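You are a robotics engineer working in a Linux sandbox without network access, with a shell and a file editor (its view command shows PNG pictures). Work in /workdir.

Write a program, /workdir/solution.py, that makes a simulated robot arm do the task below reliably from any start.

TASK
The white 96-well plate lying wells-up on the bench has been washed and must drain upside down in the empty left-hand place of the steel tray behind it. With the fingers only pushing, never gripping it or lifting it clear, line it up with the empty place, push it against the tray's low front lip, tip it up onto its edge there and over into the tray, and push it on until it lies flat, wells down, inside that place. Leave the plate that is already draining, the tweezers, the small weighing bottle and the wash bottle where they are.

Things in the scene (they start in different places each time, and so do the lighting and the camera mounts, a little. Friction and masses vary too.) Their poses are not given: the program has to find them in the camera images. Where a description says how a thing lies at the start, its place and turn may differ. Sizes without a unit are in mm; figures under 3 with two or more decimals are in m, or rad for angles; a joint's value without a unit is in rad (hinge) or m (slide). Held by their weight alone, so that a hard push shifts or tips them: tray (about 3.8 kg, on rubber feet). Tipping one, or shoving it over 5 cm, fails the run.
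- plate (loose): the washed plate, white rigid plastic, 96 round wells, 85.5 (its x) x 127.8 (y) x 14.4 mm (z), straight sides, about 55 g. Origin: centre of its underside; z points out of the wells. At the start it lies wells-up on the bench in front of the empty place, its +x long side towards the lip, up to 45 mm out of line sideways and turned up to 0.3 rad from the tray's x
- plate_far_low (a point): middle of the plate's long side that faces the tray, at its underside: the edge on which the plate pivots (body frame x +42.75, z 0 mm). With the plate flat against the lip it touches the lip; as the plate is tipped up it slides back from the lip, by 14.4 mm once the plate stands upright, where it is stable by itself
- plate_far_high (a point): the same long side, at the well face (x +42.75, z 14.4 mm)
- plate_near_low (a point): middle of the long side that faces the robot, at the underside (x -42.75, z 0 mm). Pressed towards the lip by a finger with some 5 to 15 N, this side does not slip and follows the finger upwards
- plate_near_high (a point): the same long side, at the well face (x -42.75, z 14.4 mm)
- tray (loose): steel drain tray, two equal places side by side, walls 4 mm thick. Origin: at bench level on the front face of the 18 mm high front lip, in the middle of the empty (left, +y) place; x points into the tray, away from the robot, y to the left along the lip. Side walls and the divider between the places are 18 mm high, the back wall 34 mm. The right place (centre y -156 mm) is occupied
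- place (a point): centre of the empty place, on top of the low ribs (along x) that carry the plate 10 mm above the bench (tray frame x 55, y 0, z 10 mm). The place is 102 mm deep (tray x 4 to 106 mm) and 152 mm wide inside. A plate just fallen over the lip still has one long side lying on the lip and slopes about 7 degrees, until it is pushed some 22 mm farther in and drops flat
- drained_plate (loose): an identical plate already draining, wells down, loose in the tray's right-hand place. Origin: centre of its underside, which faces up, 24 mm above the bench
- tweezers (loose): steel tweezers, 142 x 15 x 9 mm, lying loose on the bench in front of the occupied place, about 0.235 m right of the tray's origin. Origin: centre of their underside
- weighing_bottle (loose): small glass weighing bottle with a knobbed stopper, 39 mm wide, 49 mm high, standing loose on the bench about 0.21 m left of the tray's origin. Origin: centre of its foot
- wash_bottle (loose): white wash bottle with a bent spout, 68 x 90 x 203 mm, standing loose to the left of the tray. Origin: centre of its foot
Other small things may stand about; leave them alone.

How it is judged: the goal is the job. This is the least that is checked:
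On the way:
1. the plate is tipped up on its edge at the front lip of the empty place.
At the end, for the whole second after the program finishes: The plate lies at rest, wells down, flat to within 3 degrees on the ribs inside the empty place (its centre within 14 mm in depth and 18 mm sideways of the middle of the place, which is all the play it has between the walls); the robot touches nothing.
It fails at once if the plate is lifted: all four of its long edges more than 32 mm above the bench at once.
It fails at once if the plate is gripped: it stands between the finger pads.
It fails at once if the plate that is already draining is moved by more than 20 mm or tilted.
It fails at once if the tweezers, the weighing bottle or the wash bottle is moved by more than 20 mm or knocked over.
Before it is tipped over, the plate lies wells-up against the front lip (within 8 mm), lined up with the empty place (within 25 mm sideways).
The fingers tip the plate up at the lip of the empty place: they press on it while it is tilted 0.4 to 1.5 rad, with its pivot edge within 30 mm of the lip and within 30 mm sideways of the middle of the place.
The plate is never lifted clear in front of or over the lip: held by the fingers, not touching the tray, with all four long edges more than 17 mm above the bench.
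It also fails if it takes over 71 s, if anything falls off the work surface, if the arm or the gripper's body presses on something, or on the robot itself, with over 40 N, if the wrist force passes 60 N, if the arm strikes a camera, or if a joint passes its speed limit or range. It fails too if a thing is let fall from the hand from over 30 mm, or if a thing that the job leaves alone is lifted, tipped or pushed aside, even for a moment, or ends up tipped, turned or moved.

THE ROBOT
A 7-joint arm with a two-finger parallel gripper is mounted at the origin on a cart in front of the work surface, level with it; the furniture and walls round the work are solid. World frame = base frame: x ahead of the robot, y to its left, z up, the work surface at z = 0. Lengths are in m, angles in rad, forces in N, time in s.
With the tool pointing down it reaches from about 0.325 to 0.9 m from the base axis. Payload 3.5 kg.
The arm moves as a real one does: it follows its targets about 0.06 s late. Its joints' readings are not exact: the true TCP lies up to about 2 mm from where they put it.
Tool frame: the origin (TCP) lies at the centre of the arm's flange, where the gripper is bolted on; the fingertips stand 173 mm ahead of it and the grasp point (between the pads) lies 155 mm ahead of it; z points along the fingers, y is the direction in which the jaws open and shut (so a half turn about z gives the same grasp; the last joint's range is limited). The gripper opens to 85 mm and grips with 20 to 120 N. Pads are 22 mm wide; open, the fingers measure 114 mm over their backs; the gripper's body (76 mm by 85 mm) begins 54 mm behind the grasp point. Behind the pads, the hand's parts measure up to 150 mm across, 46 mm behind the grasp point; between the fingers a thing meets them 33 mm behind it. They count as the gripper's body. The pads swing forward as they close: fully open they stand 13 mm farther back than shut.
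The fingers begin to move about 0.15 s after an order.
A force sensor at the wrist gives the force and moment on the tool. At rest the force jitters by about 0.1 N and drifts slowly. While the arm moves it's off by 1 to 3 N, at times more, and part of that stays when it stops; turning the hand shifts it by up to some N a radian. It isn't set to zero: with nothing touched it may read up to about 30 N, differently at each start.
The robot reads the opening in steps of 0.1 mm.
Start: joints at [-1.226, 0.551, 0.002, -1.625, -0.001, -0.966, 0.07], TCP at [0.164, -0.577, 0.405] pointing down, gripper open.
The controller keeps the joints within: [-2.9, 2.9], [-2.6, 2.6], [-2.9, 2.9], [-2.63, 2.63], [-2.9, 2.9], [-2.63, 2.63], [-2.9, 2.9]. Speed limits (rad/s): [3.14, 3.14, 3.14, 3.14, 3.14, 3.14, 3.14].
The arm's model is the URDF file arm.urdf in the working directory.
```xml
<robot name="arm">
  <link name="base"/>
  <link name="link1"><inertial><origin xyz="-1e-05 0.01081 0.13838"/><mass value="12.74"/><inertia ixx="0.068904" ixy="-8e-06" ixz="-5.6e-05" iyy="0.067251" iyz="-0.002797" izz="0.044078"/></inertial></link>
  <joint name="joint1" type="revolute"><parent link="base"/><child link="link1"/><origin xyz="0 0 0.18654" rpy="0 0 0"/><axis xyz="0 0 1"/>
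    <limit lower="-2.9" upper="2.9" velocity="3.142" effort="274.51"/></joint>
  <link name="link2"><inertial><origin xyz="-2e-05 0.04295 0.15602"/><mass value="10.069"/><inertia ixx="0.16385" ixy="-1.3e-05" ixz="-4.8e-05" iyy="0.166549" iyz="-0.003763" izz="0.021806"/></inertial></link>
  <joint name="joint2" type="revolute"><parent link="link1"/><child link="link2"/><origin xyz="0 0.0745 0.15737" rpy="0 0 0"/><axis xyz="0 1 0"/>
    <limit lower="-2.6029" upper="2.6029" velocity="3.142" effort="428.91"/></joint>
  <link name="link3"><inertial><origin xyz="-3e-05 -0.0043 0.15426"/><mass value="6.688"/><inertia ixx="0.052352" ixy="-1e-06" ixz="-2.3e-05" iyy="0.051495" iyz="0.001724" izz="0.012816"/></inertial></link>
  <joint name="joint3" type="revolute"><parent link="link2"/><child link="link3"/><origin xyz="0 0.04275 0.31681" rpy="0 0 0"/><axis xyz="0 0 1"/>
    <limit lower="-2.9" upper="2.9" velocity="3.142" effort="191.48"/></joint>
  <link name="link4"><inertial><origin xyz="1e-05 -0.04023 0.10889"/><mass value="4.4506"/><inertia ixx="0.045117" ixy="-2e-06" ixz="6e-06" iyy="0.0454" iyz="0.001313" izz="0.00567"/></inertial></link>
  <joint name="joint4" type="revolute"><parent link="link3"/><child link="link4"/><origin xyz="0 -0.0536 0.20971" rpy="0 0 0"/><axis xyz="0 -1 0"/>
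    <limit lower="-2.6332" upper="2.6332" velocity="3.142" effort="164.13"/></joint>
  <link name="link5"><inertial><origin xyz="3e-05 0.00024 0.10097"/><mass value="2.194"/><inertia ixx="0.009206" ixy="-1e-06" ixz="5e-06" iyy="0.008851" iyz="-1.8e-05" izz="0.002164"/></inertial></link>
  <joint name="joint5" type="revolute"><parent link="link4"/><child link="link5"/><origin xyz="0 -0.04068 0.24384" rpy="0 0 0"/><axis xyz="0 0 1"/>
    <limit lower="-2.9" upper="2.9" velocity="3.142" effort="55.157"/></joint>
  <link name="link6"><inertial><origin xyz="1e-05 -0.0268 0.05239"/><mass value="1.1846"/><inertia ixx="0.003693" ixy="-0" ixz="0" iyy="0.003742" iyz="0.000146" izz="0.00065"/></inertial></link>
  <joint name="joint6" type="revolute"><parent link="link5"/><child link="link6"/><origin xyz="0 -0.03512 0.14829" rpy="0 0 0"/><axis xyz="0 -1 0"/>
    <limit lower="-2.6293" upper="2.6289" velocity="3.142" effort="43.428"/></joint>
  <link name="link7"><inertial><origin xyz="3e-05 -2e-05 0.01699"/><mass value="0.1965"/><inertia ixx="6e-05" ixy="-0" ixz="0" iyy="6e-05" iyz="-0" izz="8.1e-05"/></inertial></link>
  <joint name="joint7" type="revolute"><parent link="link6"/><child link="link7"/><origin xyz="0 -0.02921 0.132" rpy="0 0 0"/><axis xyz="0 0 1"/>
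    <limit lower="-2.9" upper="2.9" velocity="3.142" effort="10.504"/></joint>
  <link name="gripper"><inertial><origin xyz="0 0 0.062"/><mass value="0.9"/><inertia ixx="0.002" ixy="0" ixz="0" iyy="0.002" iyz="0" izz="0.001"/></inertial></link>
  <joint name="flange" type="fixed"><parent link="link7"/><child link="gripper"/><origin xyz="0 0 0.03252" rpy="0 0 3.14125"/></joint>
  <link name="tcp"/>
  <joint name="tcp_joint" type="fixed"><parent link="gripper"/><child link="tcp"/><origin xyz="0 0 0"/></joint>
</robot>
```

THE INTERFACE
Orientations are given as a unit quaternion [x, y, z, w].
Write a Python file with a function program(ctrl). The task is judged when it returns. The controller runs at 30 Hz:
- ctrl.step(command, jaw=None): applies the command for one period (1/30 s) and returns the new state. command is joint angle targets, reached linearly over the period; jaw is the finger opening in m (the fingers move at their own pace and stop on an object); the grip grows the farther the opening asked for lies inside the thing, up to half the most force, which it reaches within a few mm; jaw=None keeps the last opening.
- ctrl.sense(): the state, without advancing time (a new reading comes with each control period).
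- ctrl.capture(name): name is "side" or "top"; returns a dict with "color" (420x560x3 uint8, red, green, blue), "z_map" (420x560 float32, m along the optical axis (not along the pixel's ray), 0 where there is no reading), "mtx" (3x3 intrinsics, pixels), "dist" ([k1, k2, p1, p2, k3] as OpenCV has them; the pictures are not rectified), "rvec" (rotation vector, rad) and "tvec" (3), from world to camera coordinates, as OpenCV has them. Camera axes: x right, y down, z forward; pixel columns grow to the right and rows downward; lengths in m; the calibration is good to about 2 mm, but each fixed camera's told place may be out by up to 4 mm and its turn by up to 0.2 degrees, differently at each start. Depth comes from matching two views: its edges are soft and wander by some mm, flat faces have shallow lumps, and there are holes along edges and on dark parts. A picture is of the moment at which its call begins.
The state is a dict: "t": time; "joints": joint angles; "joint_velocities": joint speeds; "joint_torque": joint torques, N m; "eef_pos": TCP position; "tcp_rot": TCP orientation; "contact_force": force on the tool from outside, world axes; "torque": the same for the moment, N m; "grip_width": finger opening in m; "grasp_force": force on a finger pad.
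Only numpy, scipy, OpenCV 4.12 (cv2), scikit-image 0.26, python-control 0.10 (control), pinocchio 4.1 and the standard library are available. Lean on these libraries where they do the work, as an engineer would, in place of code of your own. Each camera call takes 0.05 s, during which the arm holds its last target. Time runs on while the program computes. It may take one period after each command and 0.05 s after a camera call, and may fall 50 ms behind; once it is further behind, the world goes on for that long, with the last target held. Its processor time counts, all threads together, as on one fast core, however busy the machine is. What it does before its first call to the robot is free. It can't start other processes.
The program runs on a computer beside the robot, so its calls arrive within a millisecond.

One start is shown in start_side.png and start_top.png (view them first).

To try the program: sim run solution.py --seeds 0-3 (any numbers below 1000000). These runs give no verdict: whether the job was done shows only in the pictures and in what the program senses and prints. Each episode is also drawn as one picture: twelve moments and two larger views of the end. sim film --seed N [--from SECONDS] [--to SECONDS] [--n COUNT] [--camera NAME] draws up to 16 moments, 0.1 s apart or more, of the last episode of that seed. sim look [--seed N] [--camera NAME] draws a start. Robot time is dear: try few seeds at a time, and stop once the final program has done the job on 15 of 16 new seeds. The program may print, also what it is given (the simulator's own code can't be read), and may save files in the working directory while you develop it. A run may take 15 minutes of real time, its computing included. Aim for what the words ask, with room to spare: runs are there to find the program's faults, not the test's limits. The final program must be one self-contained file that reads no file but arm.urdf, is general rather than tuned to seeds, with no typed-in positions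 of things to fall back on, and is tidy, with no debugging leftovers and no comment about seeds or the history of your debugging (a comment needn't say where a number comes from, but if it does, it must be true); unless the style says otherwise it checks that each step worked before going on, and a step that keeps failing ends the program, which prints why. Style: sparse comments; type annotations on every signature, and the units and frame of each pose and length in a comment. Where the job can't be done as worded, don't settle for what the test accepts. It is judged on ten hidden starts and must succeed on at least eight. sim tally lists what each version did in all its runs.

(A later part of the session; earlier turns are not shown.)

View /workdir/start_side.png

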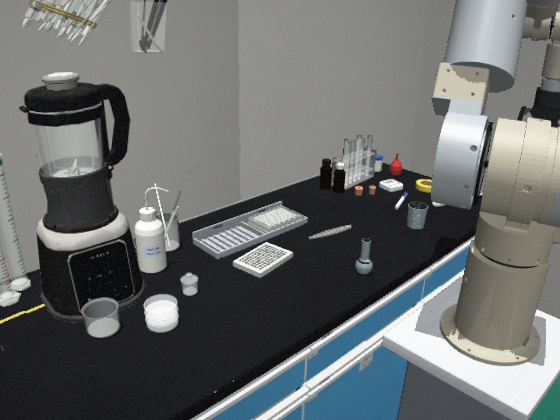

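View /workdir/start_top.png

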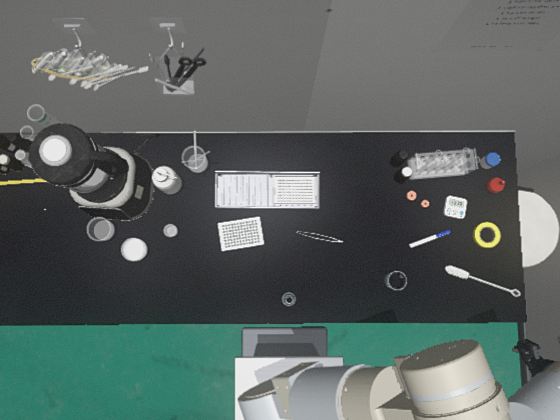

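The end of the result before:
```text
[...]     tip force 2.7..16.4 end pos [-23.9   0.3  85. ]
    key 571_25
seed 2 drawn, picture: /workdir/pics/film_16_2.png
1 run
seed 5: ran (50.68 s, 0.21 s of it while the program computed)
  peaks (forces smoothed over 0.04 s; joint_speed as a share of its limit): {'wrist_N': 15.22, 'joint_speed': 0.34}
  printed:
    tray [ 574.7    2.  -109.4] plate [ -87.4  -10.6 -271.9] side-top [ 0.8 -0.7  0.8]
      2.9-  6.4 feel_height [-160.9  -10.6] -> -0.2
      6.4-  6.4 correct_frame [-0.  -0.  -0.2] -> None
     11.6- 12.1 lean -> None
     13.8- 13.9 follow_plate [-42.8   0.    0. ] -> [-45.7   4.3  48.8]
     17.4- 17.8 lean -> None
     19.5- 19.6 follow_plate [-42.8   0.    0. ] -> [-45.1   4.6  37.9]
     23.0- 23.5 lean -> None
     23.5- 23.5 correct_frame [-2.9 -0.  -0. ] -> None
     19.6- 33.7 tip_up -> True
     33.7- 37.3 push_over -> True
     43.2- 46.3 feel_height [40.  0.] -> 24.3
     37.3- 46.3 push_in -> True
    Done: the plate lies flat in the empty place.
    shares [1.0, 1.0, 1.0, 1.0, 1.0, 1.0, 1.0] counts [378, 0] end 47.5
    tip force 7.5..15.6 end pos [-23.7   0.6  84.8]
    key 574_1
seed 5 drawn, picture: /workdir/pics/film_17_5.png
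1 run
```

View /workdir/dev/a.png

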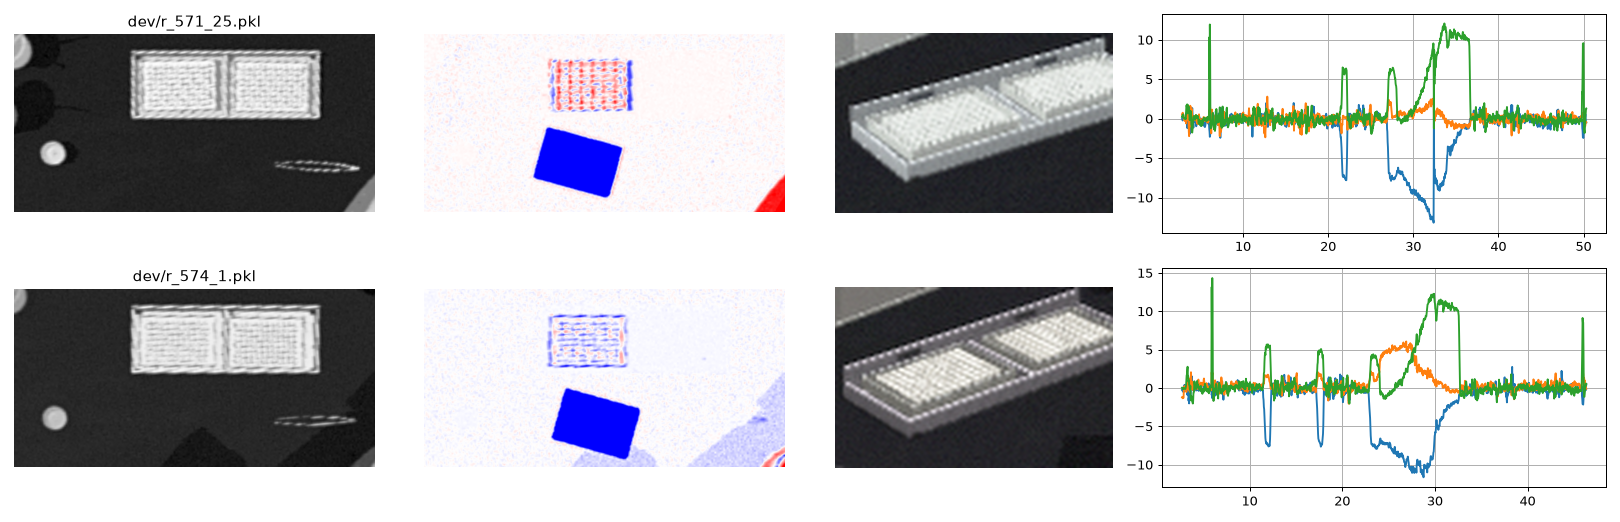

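```bash
cd /workdir; python - <<'E'
s=open('solution.py').read()
a=s.index("    def lean");b=s.index("    def lower_at")
s=s[:a]+'''    def lean(self, force: float) -> None:
        """Press along x with force (N), yielding along y and z, until the force is steady."""
        gains = np.array([0.0018, 0.0025, 0.0004])  # m/s per N
        wanted = np.array([-force, 0.0, 1.0])  # N; a little weight keeps the plate down
        errors = []
        for _ in range(round(3.0 / DT)):
            errors.append(self.force - wanted)
            self.step(self.target + gains * errors[-1] * DT)
            if len(errors) > 15 and np.abs(np.mean(errors[-8:], axis=0)).max() < 0.6:
                return

'''+s[b:]
s=s.replace("0.08 * plate[2]","0.06 * plate[2]")
s=s.replace('''        shift = hand.target[1] * Y - FINGER_X * X  # m, from the pressed spot to the tip
''','''        shift = hand.target - arc(0.0) - squeeze * X  # m, from the pressed spot to the tip
''')
open('solution.py','w').write(s)
E
sim run dev/wrap.py --seeds 5; python - <<'E'
import pickle,numpy as np
np.set_printoptions(precision=1,suppress=True,linewidth=170)
L=pickle.load(open(f'/workdir/dev/r_574_1.pkl','rb'))['log'];print(L[(L[:,0]>11.2)&(L[:,0]<14.5),:10][::3])
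E
```

```text
seed 5: ran (46.06 s, 0.21 s of it while the program computed)
  peaks (forces smoothed over 0.04 s; joint_speed as a share of its limit): {'wrist_N': 15.27, 'joint_speed': 0.34}
  printed:
    tray [ 574.7    2.  -109.4] plate [ -87.4  -10.6 -271.9] side-top [ 0.8 -0.7  0.8]
      2.9-  6.4 feel_height [-160.9  -10.6] -> -0.2
      6.4-  6.4 correct_frame [-0.  -0.  -0.2] -> None
     11.6- 12.5 lean -> None
     14.3- 14.3 follow_plate [-42.8   0.    0. ] -> [-43.5   3.1   8.3]
     17.9- 18.8 lean -> None
     18.8- 18.8 correct_frame [-1. -0. -0.] -> None
     14.3- 29.0 tip_up -> True
     29.0- 32.7 push_over -> True
     38.6- 41.7 feel_height [40.  0.] -> 24.3
     32.7- 41.7 push_in -> True
    Done: the plate lies flat in the empty place.
    shares [1.0, 1.0, 1.0, 1.0, 1.0] counts [426, 0] end 42.9
    tip force 6.5..16.0 end pos [-23.8   1.   84.9]
    key 574_1
seed 5 drawn, picture: /workdir/pics/film_18_5.png
1 run
[[  11.2 -100.1  -26.9    4.  -100.8  -26.9    4.    -0.    -0.3   -0.2]
 [  11.3  -98.9  -26.9    4.   -99.5  -26.9    4.    -0.2    0.3   -0.3]
 [  11.4  -97.7  -26.9    4.   -98.3  -26.9    4.    -0.2    0.1   -0. ]
 [  11.5  -96.5  -26.9    4.   -97.9  -26.9    3.9   -2.1    0.7    1.4]
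 [  11.6  -95.3  -26.9    4.   -97.8  -27.     3.8   -4.2    1.6    3.3]
 [  11.7  -94.8  -26.5    4.1  -97.8  -27.     3.8   -6.8    1.5    5.4]
 [  11.8  -94.6  -26.1    4.3  -97.8  -27.     3.8   -6.9    1.3    3.8]
 [  11.9  -94.4  -25.8    4.4  -97.8  -27.     3.9   -6.8    0.8    2.8]
 [  12.   -94.2  -25.6    4.4  -97.7  -26.7    3.9   -6.8    1.4    1.9]
 [  12.1  -94.   -25.2    4.5  -97.6  -26.4    3.9   -6.6    1.6    0.8]
 [  12.2  -93.7  -24.9    4.5  -97.5  -26.2    3.9   -6.8    0.3    1. ]
 [  12.3  -93.5  -24.8    4.5  -97.5  -26.2    3.9   -7.2    0.2    1.5]
 [  12.4  -93.4  -24.8    4.5  -97.5  -26.2    3.9   -7.5    0.     1.6]
 [  12.5  -93.3  -24.8    4.5  -97.5  -26.1    3.9   -7.7    0.1    1.3]
 [  12.6  -93.7  -24.8    4.5  -97.5  -26.1    3.9   -7.7    0.3    1.3]
 [  12.7  -96.3  -24.8    4.5  -97.5  -26.1    3.8   -6.1   -0.6    3.1]
 [  12.8  -99.   -24.8    4.5  -97.6  -25.7    3.9   -0.4   -0.4   -0. ]
 [  12.9  -99.3  -24.8    4.6  -98.7  -25.     4.3   -0.2    0.1   -0.3]
 [  13.   -99.3  -24.8    7.6  -98.5  -24.8    4.8    0.1   -0.2   -0.5]
 [  13.1  -99.3  -24.8   17.2  -99.8  -25.     9.9    0.2    0.6   -2. ]
 [  13.2  -99.3  -24.8   32.1 -100.1  -25.1   22.9   -0.4    0.3   -2.3]
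 [  13.3  -99.3  -24.8   47.8  -99.7  -25.    40.3   -0.5    0.6   -1. ]
 [  13.4  -99.3  -24.8   59.5  -98.5  -24.8   56.1   -0.4    0.3    1.2]
 [  13.5  -99.3  -24.8   64.5  -97.9  -24.6   65.5    0.2   -0.6    1.2]
 [  13.6  -99.3  -24.7   65.   -98.6  -24.7   66.6    0.1    0.4    0.4]
 [  13.7  -96.5  -23.5   65.   -99.5  -24.8   65.    -0.6   -0.3   -0.5]
 [  13.8  -87.5  -19.6   65.   -94.7  -22.7   64.6   -0.7   -1.    -0.4]
 [  13.9  -73.6  -13.5   65.   -81.8  -17.3   64.8    0.1    0.1   -0.1]
 [  14.   -58.9   -7.1   65.   -66.3  -10.4   64.5    0.2    0.6    0.5]
 [  14.1  -47.9   -2.3   65.   -52.2   -4.1   64.    -0.5    0.7    0.1]
 [  14.2  -43.2   -0.2   65.   -44.    -0.4   63.6    0.9    0.9    0.2]
 [  14.4  -42.8    0.    65.   -43.2   -0.    64.1    0.    -0.2    0. ]
 [  14.5  -45.7    0.    65.   -43.8   -0.    64.6    0.6    0.     0. ]]
```

```bash
cd /workdir; python - <<'E'
s=open('solution.py').read()
def rep(a,b):
    global s
    assert s.count(a)==1,a
    s=s.replace(a,b)
rep("self.hand.move(self.hand.target - 0.006 * X)","self.hand.move(self.hand.position - 0.005 * X)")
rep('''        """Height (m) of the surface under xy; the lowest height tried if there is none."""
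        reach = 0.005  # m
        if self.lower_at(np.r_[xy, expected + reach], slow_from):
            self.slide(np.r_[xy, expected - reach], 0.007)
        height = self.position[2]
''','''        """Height (m) of the surface under xy; infinite if it is not near the one expected."""
        reach = 0.005  # m
        felt = (self.lower_at(np.r_[xy, expected + reach], slow_from)
                and self.slide(np.r_[xy, expected - reach], 0.007))
        height = self.position[2] if felt else np.inf
''')
rep("        if abs(height) > 0.004:","        if np.isinf(height):")
rep('''    SEATED = np.array([-PLATE_X / 2, 0.0, 0.0])
''','''    SEATED = np.array([-PLATE_X / 2, 0.0, 0.0])  # the plate in line and against the lip
''')
rep("REACH = (slice(0.33, 0.83, 0.003), slice(-0.45, 0.45, 0.003))  # m, world x and y searched\nCELL = REACH[0].step  # m",
    "CELL = 0.003  # m\nSEARCHED = (slice(0.33, 0.83, CELL), slice(-0.45, 0.45, CELL))  # m, world x and y")
rep("np.mgrid[REACH]","np.mgrid[SEARCHED]")
open('solution.py','w').write(s)
w=open('dev/wrap.py').read()
w+='''
_arc=S.arc
def arc(t):
    p=_arc(t)
    if t>.45 and not G.get('cnt'): p=p-[min((t-.45)*.15,.025),0,0]
    return p
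S.arc=arc
'''
open('dev/slip.py','w').write(w)
E
sim run dev/slip.py --seeds 7; python dev/show.py 1
```

View /workdir/dev/a.png

```text
seed 7: ran (71.63 s, 0.2 s of it while the program computed)
  peaks (forces smoothed over 0.04 s; joint_speed as a share of its limit): {'wrist_N': 13.85, 'joint_speed': 0.36}
  printed:
    tray [ 584.    25.6 -135.5] plate [-82.5  33.8 191.6] side-top [-2.2  0.6 -9.5]
      3.0-  6.5 feel_height [-154.4   33.8] -> -0.2
      6.5-  6.5 correct_frame [-0.  -0.  -0.2] -> None
     12.2- 12.3 follow_plate [-82.5   5.4 191.6] -> [-86.8   8.2 140.2]
     12.3- 12.3 correct_frame [-0.  -1.7 -0. ] -> None
     17.0- 17.0 follow_plate [-86.8   3.9 140.2] -> [-87.4   4.7 122.5]
     17.0- 17.0 correct_frame [-0.  -0.4 -0. ] -> None
     21.8- 22.7 lean -> None
     24.5- 24.6 follow_plate [-42.8   0.    0. ] -> [-43.5  -1.6  14.8]
     27.9- 28.8 lean -> None
     28.8- 28.8 correct_frame [-4.8 -0.  -0. ] -> None
     24.6- 35.3 tip_up -> False
     36.6- 36.7 follow_plate [-42.8   0.    0. ] -> [-47.3  -0.9   9.9]
     40.5- 41.4 lean -> None
     43.2- 43.2 follow_plate [-42.8   0.    0. ] -> [-43.5  -0.8  11.2]
     46.9- 47.7 lean -> None
     47.7- 47.7 correct_frame [-0. -0. -0.] -> None
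     43.2- 58.0 tip_up -> True
     58.0- 61.6 push_over -> True
    Stopped: out of time.
    shares [1.0, 1.0, 1.0, 1.0, 1.0, 1.0, 1.0, 1.0, 1.0, 1.0, 1.0, 1.0, 1.0] counts [0, 462, 0] end 70.2
    tip force 0.0..14.6 end pos [-23.8   0.7  84.9]
    key 583_25
seed 7 drawn, picture: /workdir/pics/film_19_7.png
1 run
```

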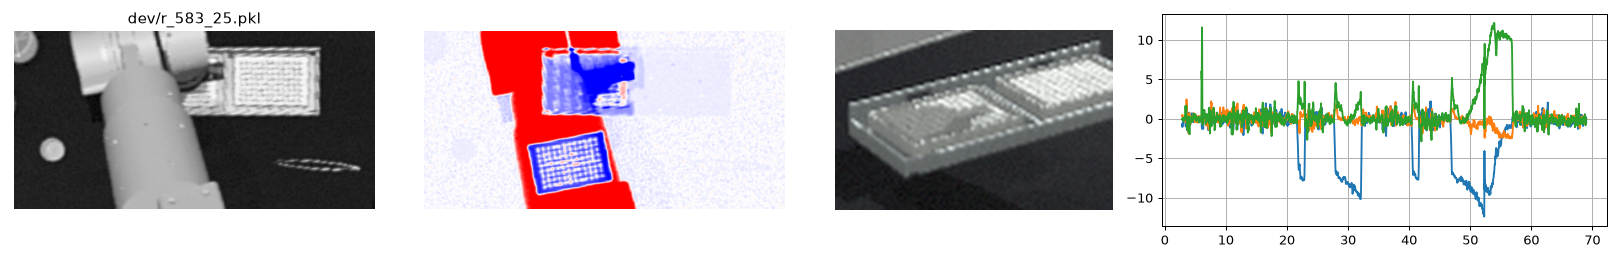

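```bash
cd /workdir; python - <<'E'
s=open('solution.py').read()
a=s.index("        plate = self.eyes.plate\n        for _ in range(2 * TRIES):");b=s.index("    def line_up")
s=s[:a]+'''        plate, pushes = self.eyes.plate, 0
        while np.any(np.abs(plate - self.SEATED) > self.SEATED_WITHIN):
            pushes += 1
            if pushes > 2 * TRIES:
                raise StepFailed("could not get the plate lined up against the lip")
            if abs(offset(plate)) > IN_LINE:
                plate = self.line_up(plate)
            else:
                self.push_to_lip(plate)
                self.hand.move(self.hand.position - 0.005 * X)
                plate = self.look(self.SEATED)

'''+s[b:]
s=s.replace('''against the lip

    def __init__''','''against the lip
    SEATED_WITHIN = np.array([0.007, 1.5 * IN_LINE, 0.04])

    def __init__''')
s=s.replace("self.push_to_lip(self.SEATED)","self.push_to_lip(self.eyes.plate)")
open('solution.py','w').write(s)
E
md5sum solution.py; sim run dev/wrap.py --seeds 100-105 | grep -vE "correct_frame|drawn|printed|lean|feel_height \[-"; python dev/show.py 6
```

View /workdir/dev/a.png

```text
131c7bf4ccb4b96788db7a1390cc9bef  solution.py
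seed 100: ran (71.62 s, 0.22 s of it while the program computed)
  peaks (forces smoothed over 0.04 s; joint_speed as a share of its limit): {'wrist_N': 15.46, 'joint_speed': 0.35}
    tray [ 569.    10.9 -228.3] plate [-68.2   8.8 245.4] side-top [-1.1 11.9  3.7]
     13.8- 13.9 follow_plate [-42.8   0.    0. ] -> [-45.5   5.1  10.5]
     13.9- 28.4 tip_up -> False
     29.5- 29.5 follow_plate [-42.8   0.    0. ] -> [-57.7   6.  -15.9]
     34.3- 34.3 follow_plate [-57.7  -0.4 -15.9] -> [-57.2  -5.2 -14.8]
     39.0- 39.0 follow_plate [-57.2  -0.4 -14.8] -> [-57.2  -4.3 -15.4]
     45.8- 45.9 follow_plate [-42.8   0.    0. ] -> [-44.5  -4.5 -10.5]
     45.9- 60.8 tip_up -> True
     60.8- 64.5 push_over -> True
    Stopped: out of time.
    shares [0.99, 1.0, 1.0, 1.0, 1.0, 1.0, 1.0, 1.0, 1.0, 1.0, 1.0, 1.0, 1.0] counts [0, 472, 0] end 70.2
    tip force 2.2..15.9 end pos [-24.   -4.7  84.9]
    key 569_10
seed 101: ran (51.27 s, 0.2 s of it while the program computed)
  peaks (forces smoothed over 0.04 s; joint_speed as a share of its limit): {'wrist_N': 14.9, 'joint_speed': 0.35}
    tray [574.9   1.2  46.2] plate [-82.5  38.2 -81.4] side-top [ 2.3 -6.1 -3.5]
     12.5- 12.6 follow_plate [-82.5  -2.3 -81.4] -> [-78.5  -0.2 -20.8]
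     19.8- 19.8 follow_plate [-42.8   0.    0. ] -> [-43.    0.9   4.7]
     19.8- 34.2 tip_up -> True
     34.2- 37.9 push_over -> True
     43.8- 46.9 feel_height [40.  0.] -> 24.4
     37.9- 46.9 push_in -> True
    Done: the plate lies flat in the empty place.
    shares [1.0, 1.0, 1.0, 1.0, 1.0, 1.0, 1.0] counts [325, 0] end 48.1
    tip force 4.1..15.4 end pos [-23.5   1.4  84.9]
    key 574_1
seed 102: ran (49.56 s, 0.23 s of it while the program computed)
  peaks (forces smoothed over 0.04 s; joint_speed as a share of its limit): {'wrist_N': 13.96, 'joint_speed': 0.36}
    tray [ 578.    84.7 -100.5] plate [-74.5  -3.3  37.9] side-top [-3.3 -7.7  4.7]
     11.5- 11.5 follow_plate [-74.5   1.1  37.9] -> [-74.4   2.6  29.5]
     18.2- 18.3 follow_plate [-42.8   0.    0. ] -> [-43.9  -0.2  -9.2]
     18.3- 32.5 tip_up -> True
     32.5- 36.2 push_over -> True
     42.1- 45.2 feel_height [40.  0.] -> 24.4
     36.2- 45.2 push_in -> True
    Done: the plate lies flat in the empty place.
    shares [1.0, 1.0, 1.0, 1.0, 1.0, 1.0, 1.0] counts [473, 0] end 46.4
    tip force 5.2..14.6 end pos [-23.8  -0.1  84.9]
    key 577_84
seed 103: ran (60.06 s, 0.23 s of it while the program computed)
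  peaks (forces smoothed over 0.04 s; joint_speed as a share of its limit): {'wrist_N': 14.27, 'joint_speed': 0.34}
    tray [595.5 -40.1 179.5] plate [-70.5 -35.8  96.9] side-top [-2.7 -3.2 -2.2]
     12.2- 12.3 follow_plate [-70.5   2.7  96.9] -> [-67.1   7.9  40.2]
     17.0- 17.0 follow_plate [-67.1   1.1  40.2] -> [-67.6   5.   30.9]
     21.7- 21.7 follow_plate [-67.6   0.9  30.9] -> [-68.    0.7  27.4]
     28.4- 28.5 follow_plate [-42.8   0.    0. ] -> [-44.1   0.    2.5]
     28.5- 43.1 tip_up -> True
     43.1- 46.8 push_over -> True
     52.7- 55.7 feel_height [40.  0.] -> 24.4
     46.8- 55.7 push_in -> True
    Done: the plate lies flat in the empty place.
    shares [1.0, 1.0, 1.0, 1.0, 1.0, 1.0, 1.0, 1.0, 1.0, 1.0, 1.0] counts [274, 0] end 56.9
    tip force 7.6..15.1 end pos [-23.4  -1.1  84.9]
    key 595_-40
seed 104: ran (51.81 s, 0.21 s of it while the program computed)
  peaks (forces smoothed over 0.04 s; joint_speed as a share of its limit): {'wrist_N': 14.35, 'joint_speed': 0.34}
    tray [ 581.9  -31.8 -185.6] plate [-80.6  22.8 -53.9] side-top [0.7 2.2 2.5]
     12.0- 12.0 follow_plate [-80.6  -1.5 -53.9] -> [-77.6  -0.8  -0.2]
     19.7- 19.8 follow_plate [-42.8   0.    0. ] -> [-43.8  -0.7   1. ]
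     19.8- 34.8 tip_up -> True
     34.8- 38.4 push_over -> True
     44.3- 47.5 feel_height [40.  0.] -> 24.4
     38.4- 47.5 push_in -> True
    Done: the plate lies flat in the empty place.
    shares [1.0, 1.0, 1.0, 1.0, 1.0, 1.0, 1.0] counts [457, 0] end 48.7
    tip force 4.8..14.7 end pos [-23.5  -0.5  84.9]
    key 581_-31
seed 105: ran (55.48 s, 0.23 s of it while the program computed)
  peaks (forces smoothed over 0.04 s; joint_speed as a share of its limit): {'wrist_N': 14.17, 'joint_speed': 0.36}
    tray [586.5 106.4  -0.1] plate [-80.5 -26.5  24.4] side-top [ -4.4 -10.6   1.9]
     12.2- 12.2 follow_plate [-80.5   0.7  24.4] -> [-78.6   6.4   4.3]
     16.9- 17.0 follow_plate [-78.6   0.1   4.3] -> [-79.3   3.6  -0.9]
     24.1- 24.1 follow_plate [-42.8   0.    0. ] -> [-44.4   3.3   4.7]
     24.1- 38.5 tip_up -> True
     38.5- 42.1 push_over -> True
     48.0- 51.1 feel_height [40.  0.] -> 24.3
     42.1- 51.1 push_in -> True
    Done: the plate lies flat in the empty place.
    shares [1.0, 1.0, 1.0, 1.0, 1.0, 1.0, 1.0, 1.0, 1.0] counts [419, 0] end 52.4
    tip force 7.3..14.4 end pos [-23.4   4.2  84.9]
    key 586_106
6 run
```

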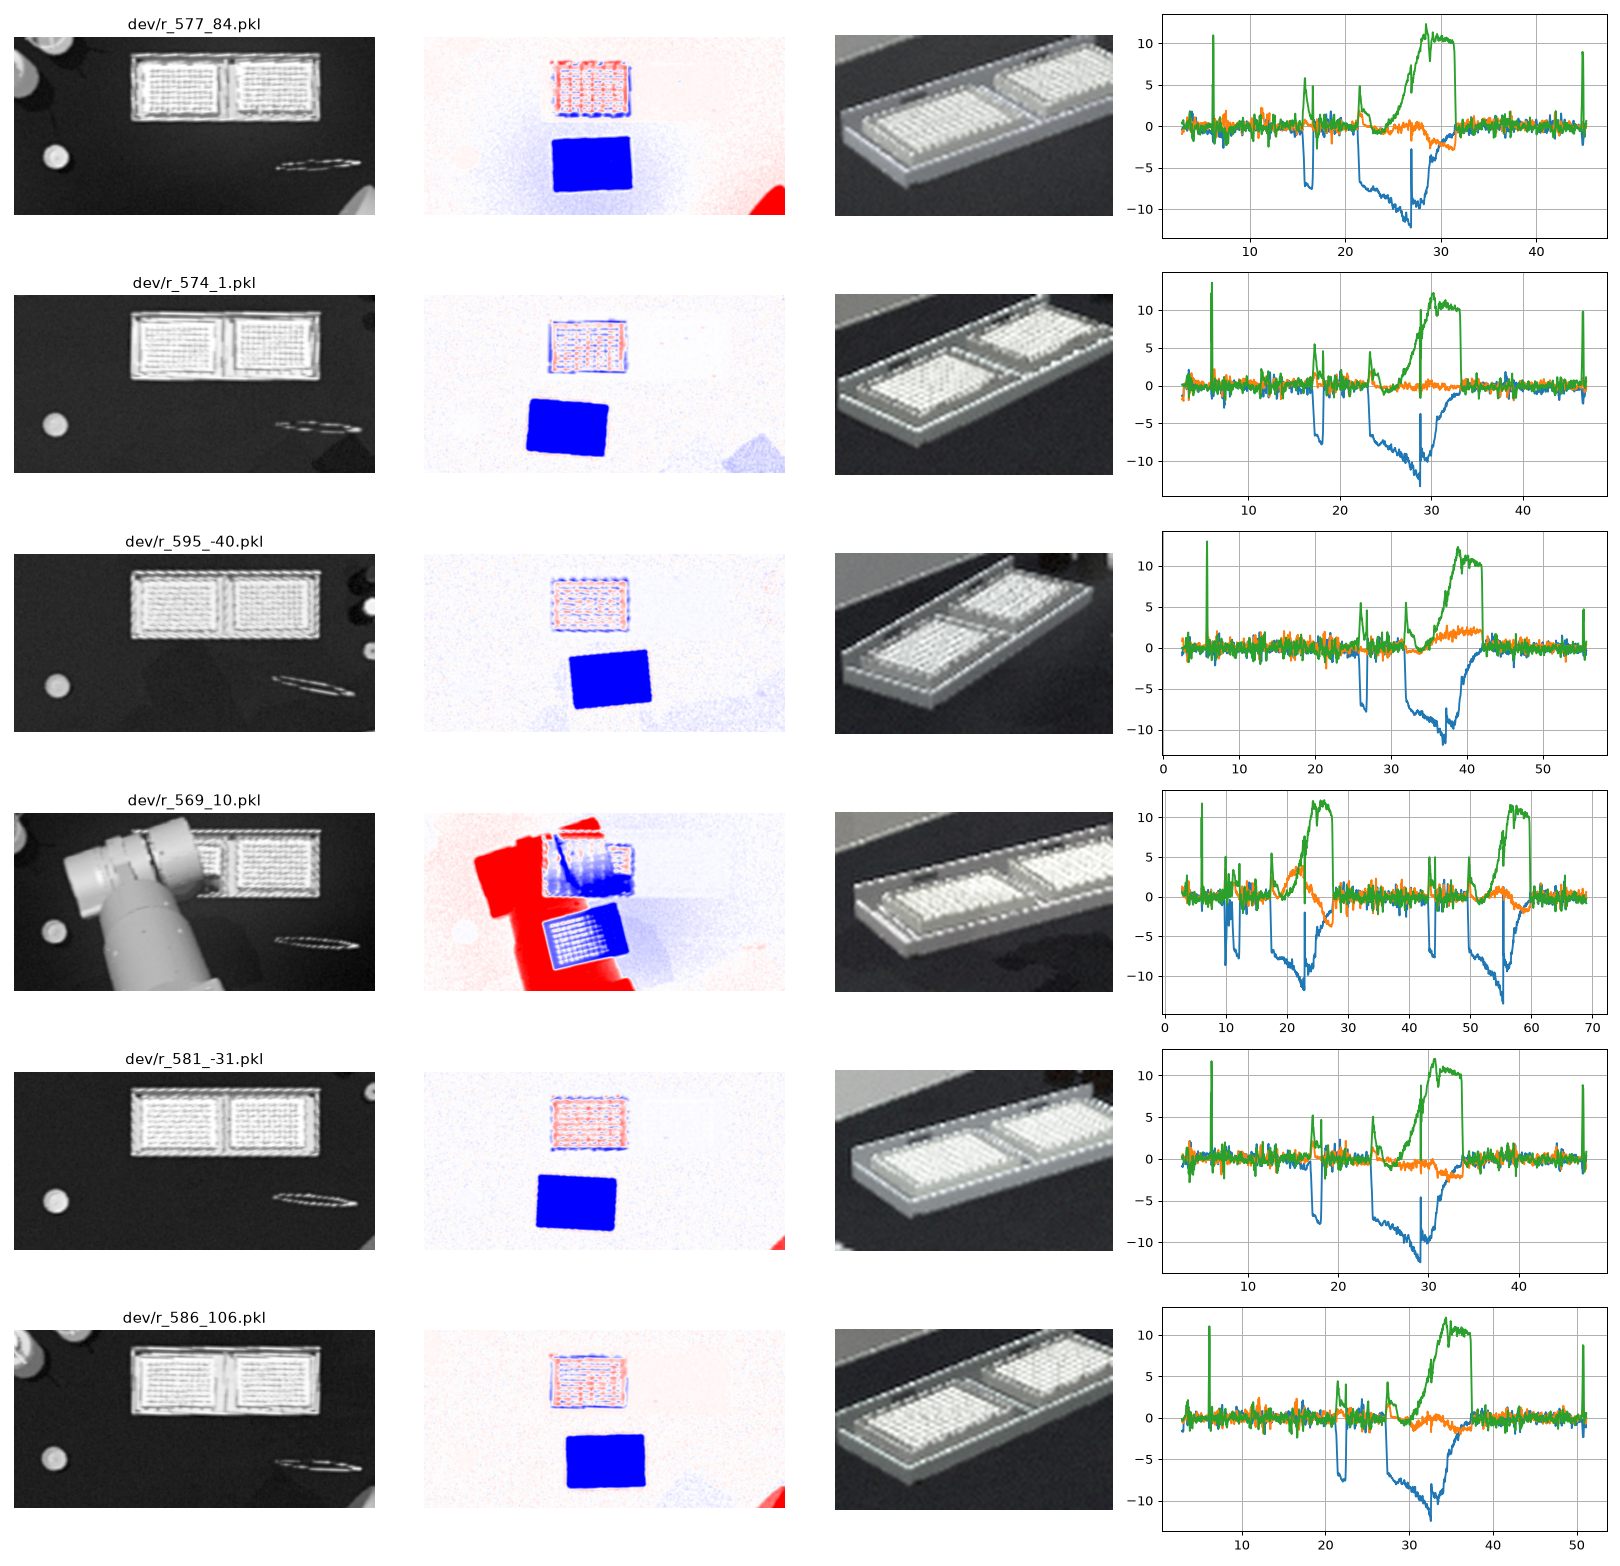

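```bash
cd /workdir; python - <<'E'
import pickle,numpy as np
np.set_printoptions(precision=1,suppress=True,linewidth=170)
L=pickle.load(open(f'/workdir/dev/r_569_10.pkl','rb'))['log'];print(L[(L[:,0]>9.6)&(L[:,0]<12.5),:10][::4]);print(L[(L[:,0]>17)&(L[:,0]<27.2),:10][::9]);print(L[(L[:,0]>27.1)&(L[:,0]<28.3),:10][::2])
print();print(L[(L[:,0]>49.3)&(L[:,0]<60),:10][::12])
E
sim film --seed 100 --from 21 --to 28.5 --n 16 --camera side
```

```text
[[   9.6 -117.4   23.5    4.  -119.1   23.5    3.9   -0.6    0.4    0. ]
 [   9.8 -113.5   23.5    4.  -115.1   23.5    3.9   -0.7    0.3   -0.3]
 [   9.9 -110.3   23.7    4.  -113.5   23.2    3.7   -7.3    2.6    3.2]
 [  10.  -110.3   24.6    4.2 -112.9   23.4    3.6   -6.1    2.7    1.9]
 [  10.2 -109.7   25.3    4.2 -110.5   24.5    3.9   -0.5   -0.3   -0.9]
 [  10.3 -107.9   25.4    4.1 -108.2   25.7    4.1   -0.8    0.8   -0.4]
 [  10.4 -106.5   25.6    4.1 -107.8   25.8    4.    -3.2    0.8    2. ]
 [  10.6 -105.4   25.9    4.2 -106.4   26.3    4.    -2.3    1.3    1.2]
 [  10.7 -103.7   26.2    4.1 -104.    26.7    4.2   -1.2    0.9    0.1]
 [  10.8 -102.3   26.6    4.1 -103.2   26.7    4.    -2.5    1.3    1.8]
 [  10.9 -101.    27.     4.1 -101.2   27.3    4.1   -0.8    0.6    0.3]
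 [  11.1  -99.3   27.3    4.1 -100.3   27.4    4.1   -3.     1.4    1.9]
 [  11.2  -98.4   27.9    4.2 -100.2   27.3    4.    -5.6    1.7    3.3]
 [  11.3  -98.    28.4    4.3 -100.1   27.4    4.    -6.6    1.6    2.8]
 [  11.5  -97.7   29.     4.4 -100.    27.5    4.    -6.9    1.7    2.5]
 [  11.6  -97.4   29.4    4.5  -99.9   27.6    4.    -6.8    0.5    1.9]
 [  11.8  -97.1   29.5    4.5  -99.9   27.6    4.    -7.3    0.7    1.9]
 [  11.9  -97.    29.7    4.6  -99.9   27.7    4.    -7.4    0.2    1.4]
 [  12.   -96.8   29.8    4.6  -99.9   27.7    4.    -7.5    0.3    1.5]
 [  12.2  -97.8   29.5    4.5  -99.8   27.7    4.    -7.6    0.1    1.6]
 [  12.3 -102.8   28.3    4.2 -100.1   27.8    3.8   -1.1   -0.2    0.7]
 [  12.4 -104.9   27.7    4.  -104.2   27.1    3.9   -0.9    0.3    0.3]]
[[  17.  -101.7    5.7    4.  -102.3    5.7    4.    -0.1   -0.1    0.7]
 [  17.3  -98.1    5.7    4.   -99.8    5.6    3.9   -2.8    0.9    2. ]
 [  17.6  -96.7    6.9    4.3  -99.7    5.5    3.8   -6.9    1.7    3.3]
 [  17.9  -96.1    7.5    4.5  -99.6    5.7    3.9   -7.1    0.5    1.6]
 [  18.2  -95.8    7.7    4.5  -99.6    5.7    3.9   -7.7    0.1    1.4]
 [  18.5  -92.4    7.7    4.7  -96.5    5.8    3.9   -7.9    0.     1. ]
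 [  18.8  -92.1    7.7    5.5  -96.5    5.8    4.    -7.6    0.1    0.4]
 [  19.1  -91.8    7.7    7.   -96.4    5.9    5.2   -7.9    0.2    0.2]
 [  19.4  -91.6    7.7    9.1  -96.3    6.     7.2   -7.7    1.    -0.2]
 [  19.7  -91.4    7.7   11.8  -96.1    6.1    9.8   -8.     1.6    0.2]
 [  20.   -91.1    7.7   15.   -95.8    6.3   13.    -8.3    2.1    0.5]
 [  20.3  -90.8    7.7   18.7  -95.5    6.6   16.7   -8.9    2.3    0.2]
 [  20.6  -90.2    7.7   22.9  -94.9    6.9   20.8   -8.8    2.6    0.6]
 [  20.9  -89.2    7.7   27.4  -94.2    6.9   25.3   -9.     3.4    1. ]
 [  21.2  -88.     7.7   32.2  -93.2    6.9   30.    -9.2    2.7    1.4]
 [  21.5  -86.4    7.7   37.1  -91.9    6.8   35.    -9.5    3.7    2.3]
 [  21.8  -84.5    7.7   42.2  -90.2    6.8   40.   -10.     3.5    3. ]
 [  22.1  -82.1    7.7   47.3  -88.1    6.8   45.1  -10.5    3.3    4.6]
 [  22.4  -79.4    7.7   52.3  -85.7    6.8   50.2  -11.1    3.5    5.5]
 [  22.7  -76.2    7.7   57.2  -82.7    6.6   55.2  -11.2    2.5    6.5]
 [  23.   -72.4    7.7   61.6  -77.3    6.7   60.    -7.8    1.4    5.2]
 [  23.3  -68.1    7.7   65.5  -73.5    6.6   64.    -8.6    1.4    7. ]
 [  23.6  -63.8    7.7   69.2  -69.3    6.5   67.8   -8.6    0.7    8.2]
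 [  23.9  -59.2    7.7   72.5  -64.7    6.4   71.2   -9.4    1.2   10.1]
 [  24.2  -54.7    7.7   75.5  -59.7    6.4   74.4   -9.     0.2   12. ]
 [  24.5  -50.1    7.7   78.1  -54.3    6.5   77.3   -7.2   -0.7   11.7]
 [  24.8  -45.5    7.7   80.   -48.5    6.5   79.9   -5.    -0.4    9.9]
 [  25.1  -41.1    7.7   81.2  -43.4    6.6   81.6   -4.8   -0.2   11. ]
 [  25.4  -37.1    7.7   82.3  -39.1    6.5   82.8   -4.3   -1.1   11.9]
 [  25.7  -33.5    7.7   83.1  -35.1    6.2   83.8   -3.7   -1.5   11.4]
 [  26.   -30.4    7.7   83.7  -31.7    6.    84.5   -3.2   -2.3   11.9]
 [  26.3  -27.9    7.7   84.2  -29.     5.8   85.    -2.9   -3.    11.6]
 [  26.6  -26.1    7.7   84.5  -26.9    5.7   85.4   -2.2   -3.1   11.1]
 [  26.9  -24.9    7.7   84.8  -25.5    5.6   85.6   -2.    -3.6   11. ]]
[[ 27.1 -24.4   7.7  84.9 -25.    5.5  85.7  -1.8  -3.7  10.5]
 [ 27.2 -24.4   7.7  84.9 -24.9   5.5  85.7  -1.9  -3.6  10.2]
 [ 27.3 -24.3   7.7  84.9 -24.8   5.5  85.7  -2.   -3.8  10.3]
 [ 27.3 -24.3   7.7  85.2 -24.8   5.5  85.7  -2.   -3.6  10.2]
 [ 27.4 -24.4   7.7  85.9 -25.    5.5  85.7  -1.7  -3.4   9.2]
 [ 27.5 -24.4   7.7  86.5 -25.2   5.5  85.8  -1.   -3.3   5.1]
 [ 27.5 -24.4   7.7  87.2 -25.3   5.8  86.1  -0.6  -1.6   1.4]
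 [ 27.6 -24.4   7.7  87.8 -24.9   6.5  86.6  -0.2   0.3   0.3]
 [ 27.7 -24.5   7.7  88.5 -24.7   6.4  87.4   0.3  -0.1   0.1]
 [ 27.7 -24.5   7.7  89.1 -24.5   6.3  88.3  -0.3  -0.3   0.3]
 [ 27.8 -24.5   7.7  89.6 -24.5   6.8  89.   -0.2   0.1   0.5]
 [ 27.9 -24.5   7.7  91.9 -24.6   6.9  89.6   0.   -0.4  -0.3]
 [ 27.9 -24.5   7.7  95.9 -25.3   6.8  91.6  -0.4  -0.3  -0.3]
 [ 28.  -24.5   7.7 100.4 -25.1   7.   96.1   0.6  -1.5   0.1]
 [ 28.1 -24.5   7.7 103.7 -24.2   7.3 101.5   0.8  -1.4  -0.3]
 [ 28.1 -24.5   7.7 104.9 -23.5   7.7 105.6  -0.   -0.4   1. ]
 [ 28.2 -24.5   7.7 105.  -23.4   7.9 106.8   0.2  -0.5   0.9]
 [ 28.3 -24.5   7.7 105.  -23.9   7.8 106.1   0.1  -0.4   0.1]]

[[ 49.3 -97.7  -5.1   4.  -98.3  -5.1   4.    0.3  -0.2  -0.1]
 [ 49.7 -93.1  -5.    4.  -95.5  -5.3   3.8  -5.3   2.3   3.8]
 [ 50.1 -92.1  -3.6   4.4 -95.5  -5.3   3.9  -6.9   0.1   2.2]
 [ 50.5 -91.6  -3.5   4.5 -95.5  -5.3   3.9  -7.5  -0.2   1.4]
 [ 50.9 -92.1  -3.6   4.9 -96.5  -5.3   3.9  -7.6  -0.5   0.4]
 [ 51.3 -91.7  -3.6   6.4 -96.5  -5.3   4.6  -7.5  -0.4  -0.6]
 [ 51.7 -91.4  -3.6   9.  -96.5  -5.3   7.1  -7.8  -0.3  -0.6]
 [ 52.1 -91.   -3.6  12.7 -96.5  -5.3  10.6  -7.9  -0.1  -0.6]
 [ 52.5 -90.6  -3.6  17.4 -96.3  -5.3  15.2  -8.6   0.1  -0.1]
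 [ 52.9 -89.9  -3.6  22.8 -95.8  -5.3  20.5  -9.    0.1   0.4]
 [ 53.3 -88.8  -3.6  28.9 -94.9  -5.4  26.6  -9.9  -0.    0.7]
 [ 53.7 -87.1  -3.6  35.5 -93.4  -5.4  33.2  -9.8   0.3   2.1]
 [ 54.1 -84.6  -3.6  42.2 -91.2  -5.4  39.9 -10.2   0.8   2.9]
 [ 54.5 -81.4  -3.6  49.  -88.4  -5.4  46.7 -10.9   0.9   4.5]
 [ 54.9 -77.5  -3.6  55.7 -84.9  -5.4  53.5 -11.9   0.7   6. ]
 [ 55.3 -72.9  -3.6  62.1 -80.7  -5.5  60.  -12.7   1.2   8. ]
 [ 55.7 -67.1  -3.6  67.3 -72.6  -5.   65.8  -8.1   0.7   7.5]
 [ 56.1 -61.   -3.6  71.9 -66.6  -5.1  70.6  -9.2   0.5   9.7]
 [ 56.5 -54.9  -3.6  75.9 -59.9  -5.1  74.9  -8.4  -0.2  11.6]
 [ 56.9 -48.7  -3.6  79.2 -52.6  -5.   78.6  -6.5  -1.   11.2]
 [ 57.3 -42.6  -3.6  81.1 -45.   -4.8  81.4  -4.1  -1.    9.7]
 [ 57.7 -37.1  -3.6  82.5 -38.9  -4.8  83.1  -3.1  -1.5  10.5]
 [ 58.1 -32.4  -3.6  83.3 -33.5  -4.7  84.   -2.5  -1.3  10.7]
 [ 58.5 -28.7  -3.6  83.7 -29.2  -4.7  84.6  -1.7  -1.6  10.4]
 [ 58.9 -26.   -3.6  83.9 -26.2  -4.7  84.8  -1.2  -1.9  10.1]
 [ 59.3 -24.6  -3.6  84.  -24.4  -4.7  84.9  -0.9  -1.8  10.3]
 [ 59.7 -24.3  -3.6  85.3 -24.3  -4.7  85.   -0.5  -1.4   7.7]]
picture: /workdir/pics/part_1_100.png
```

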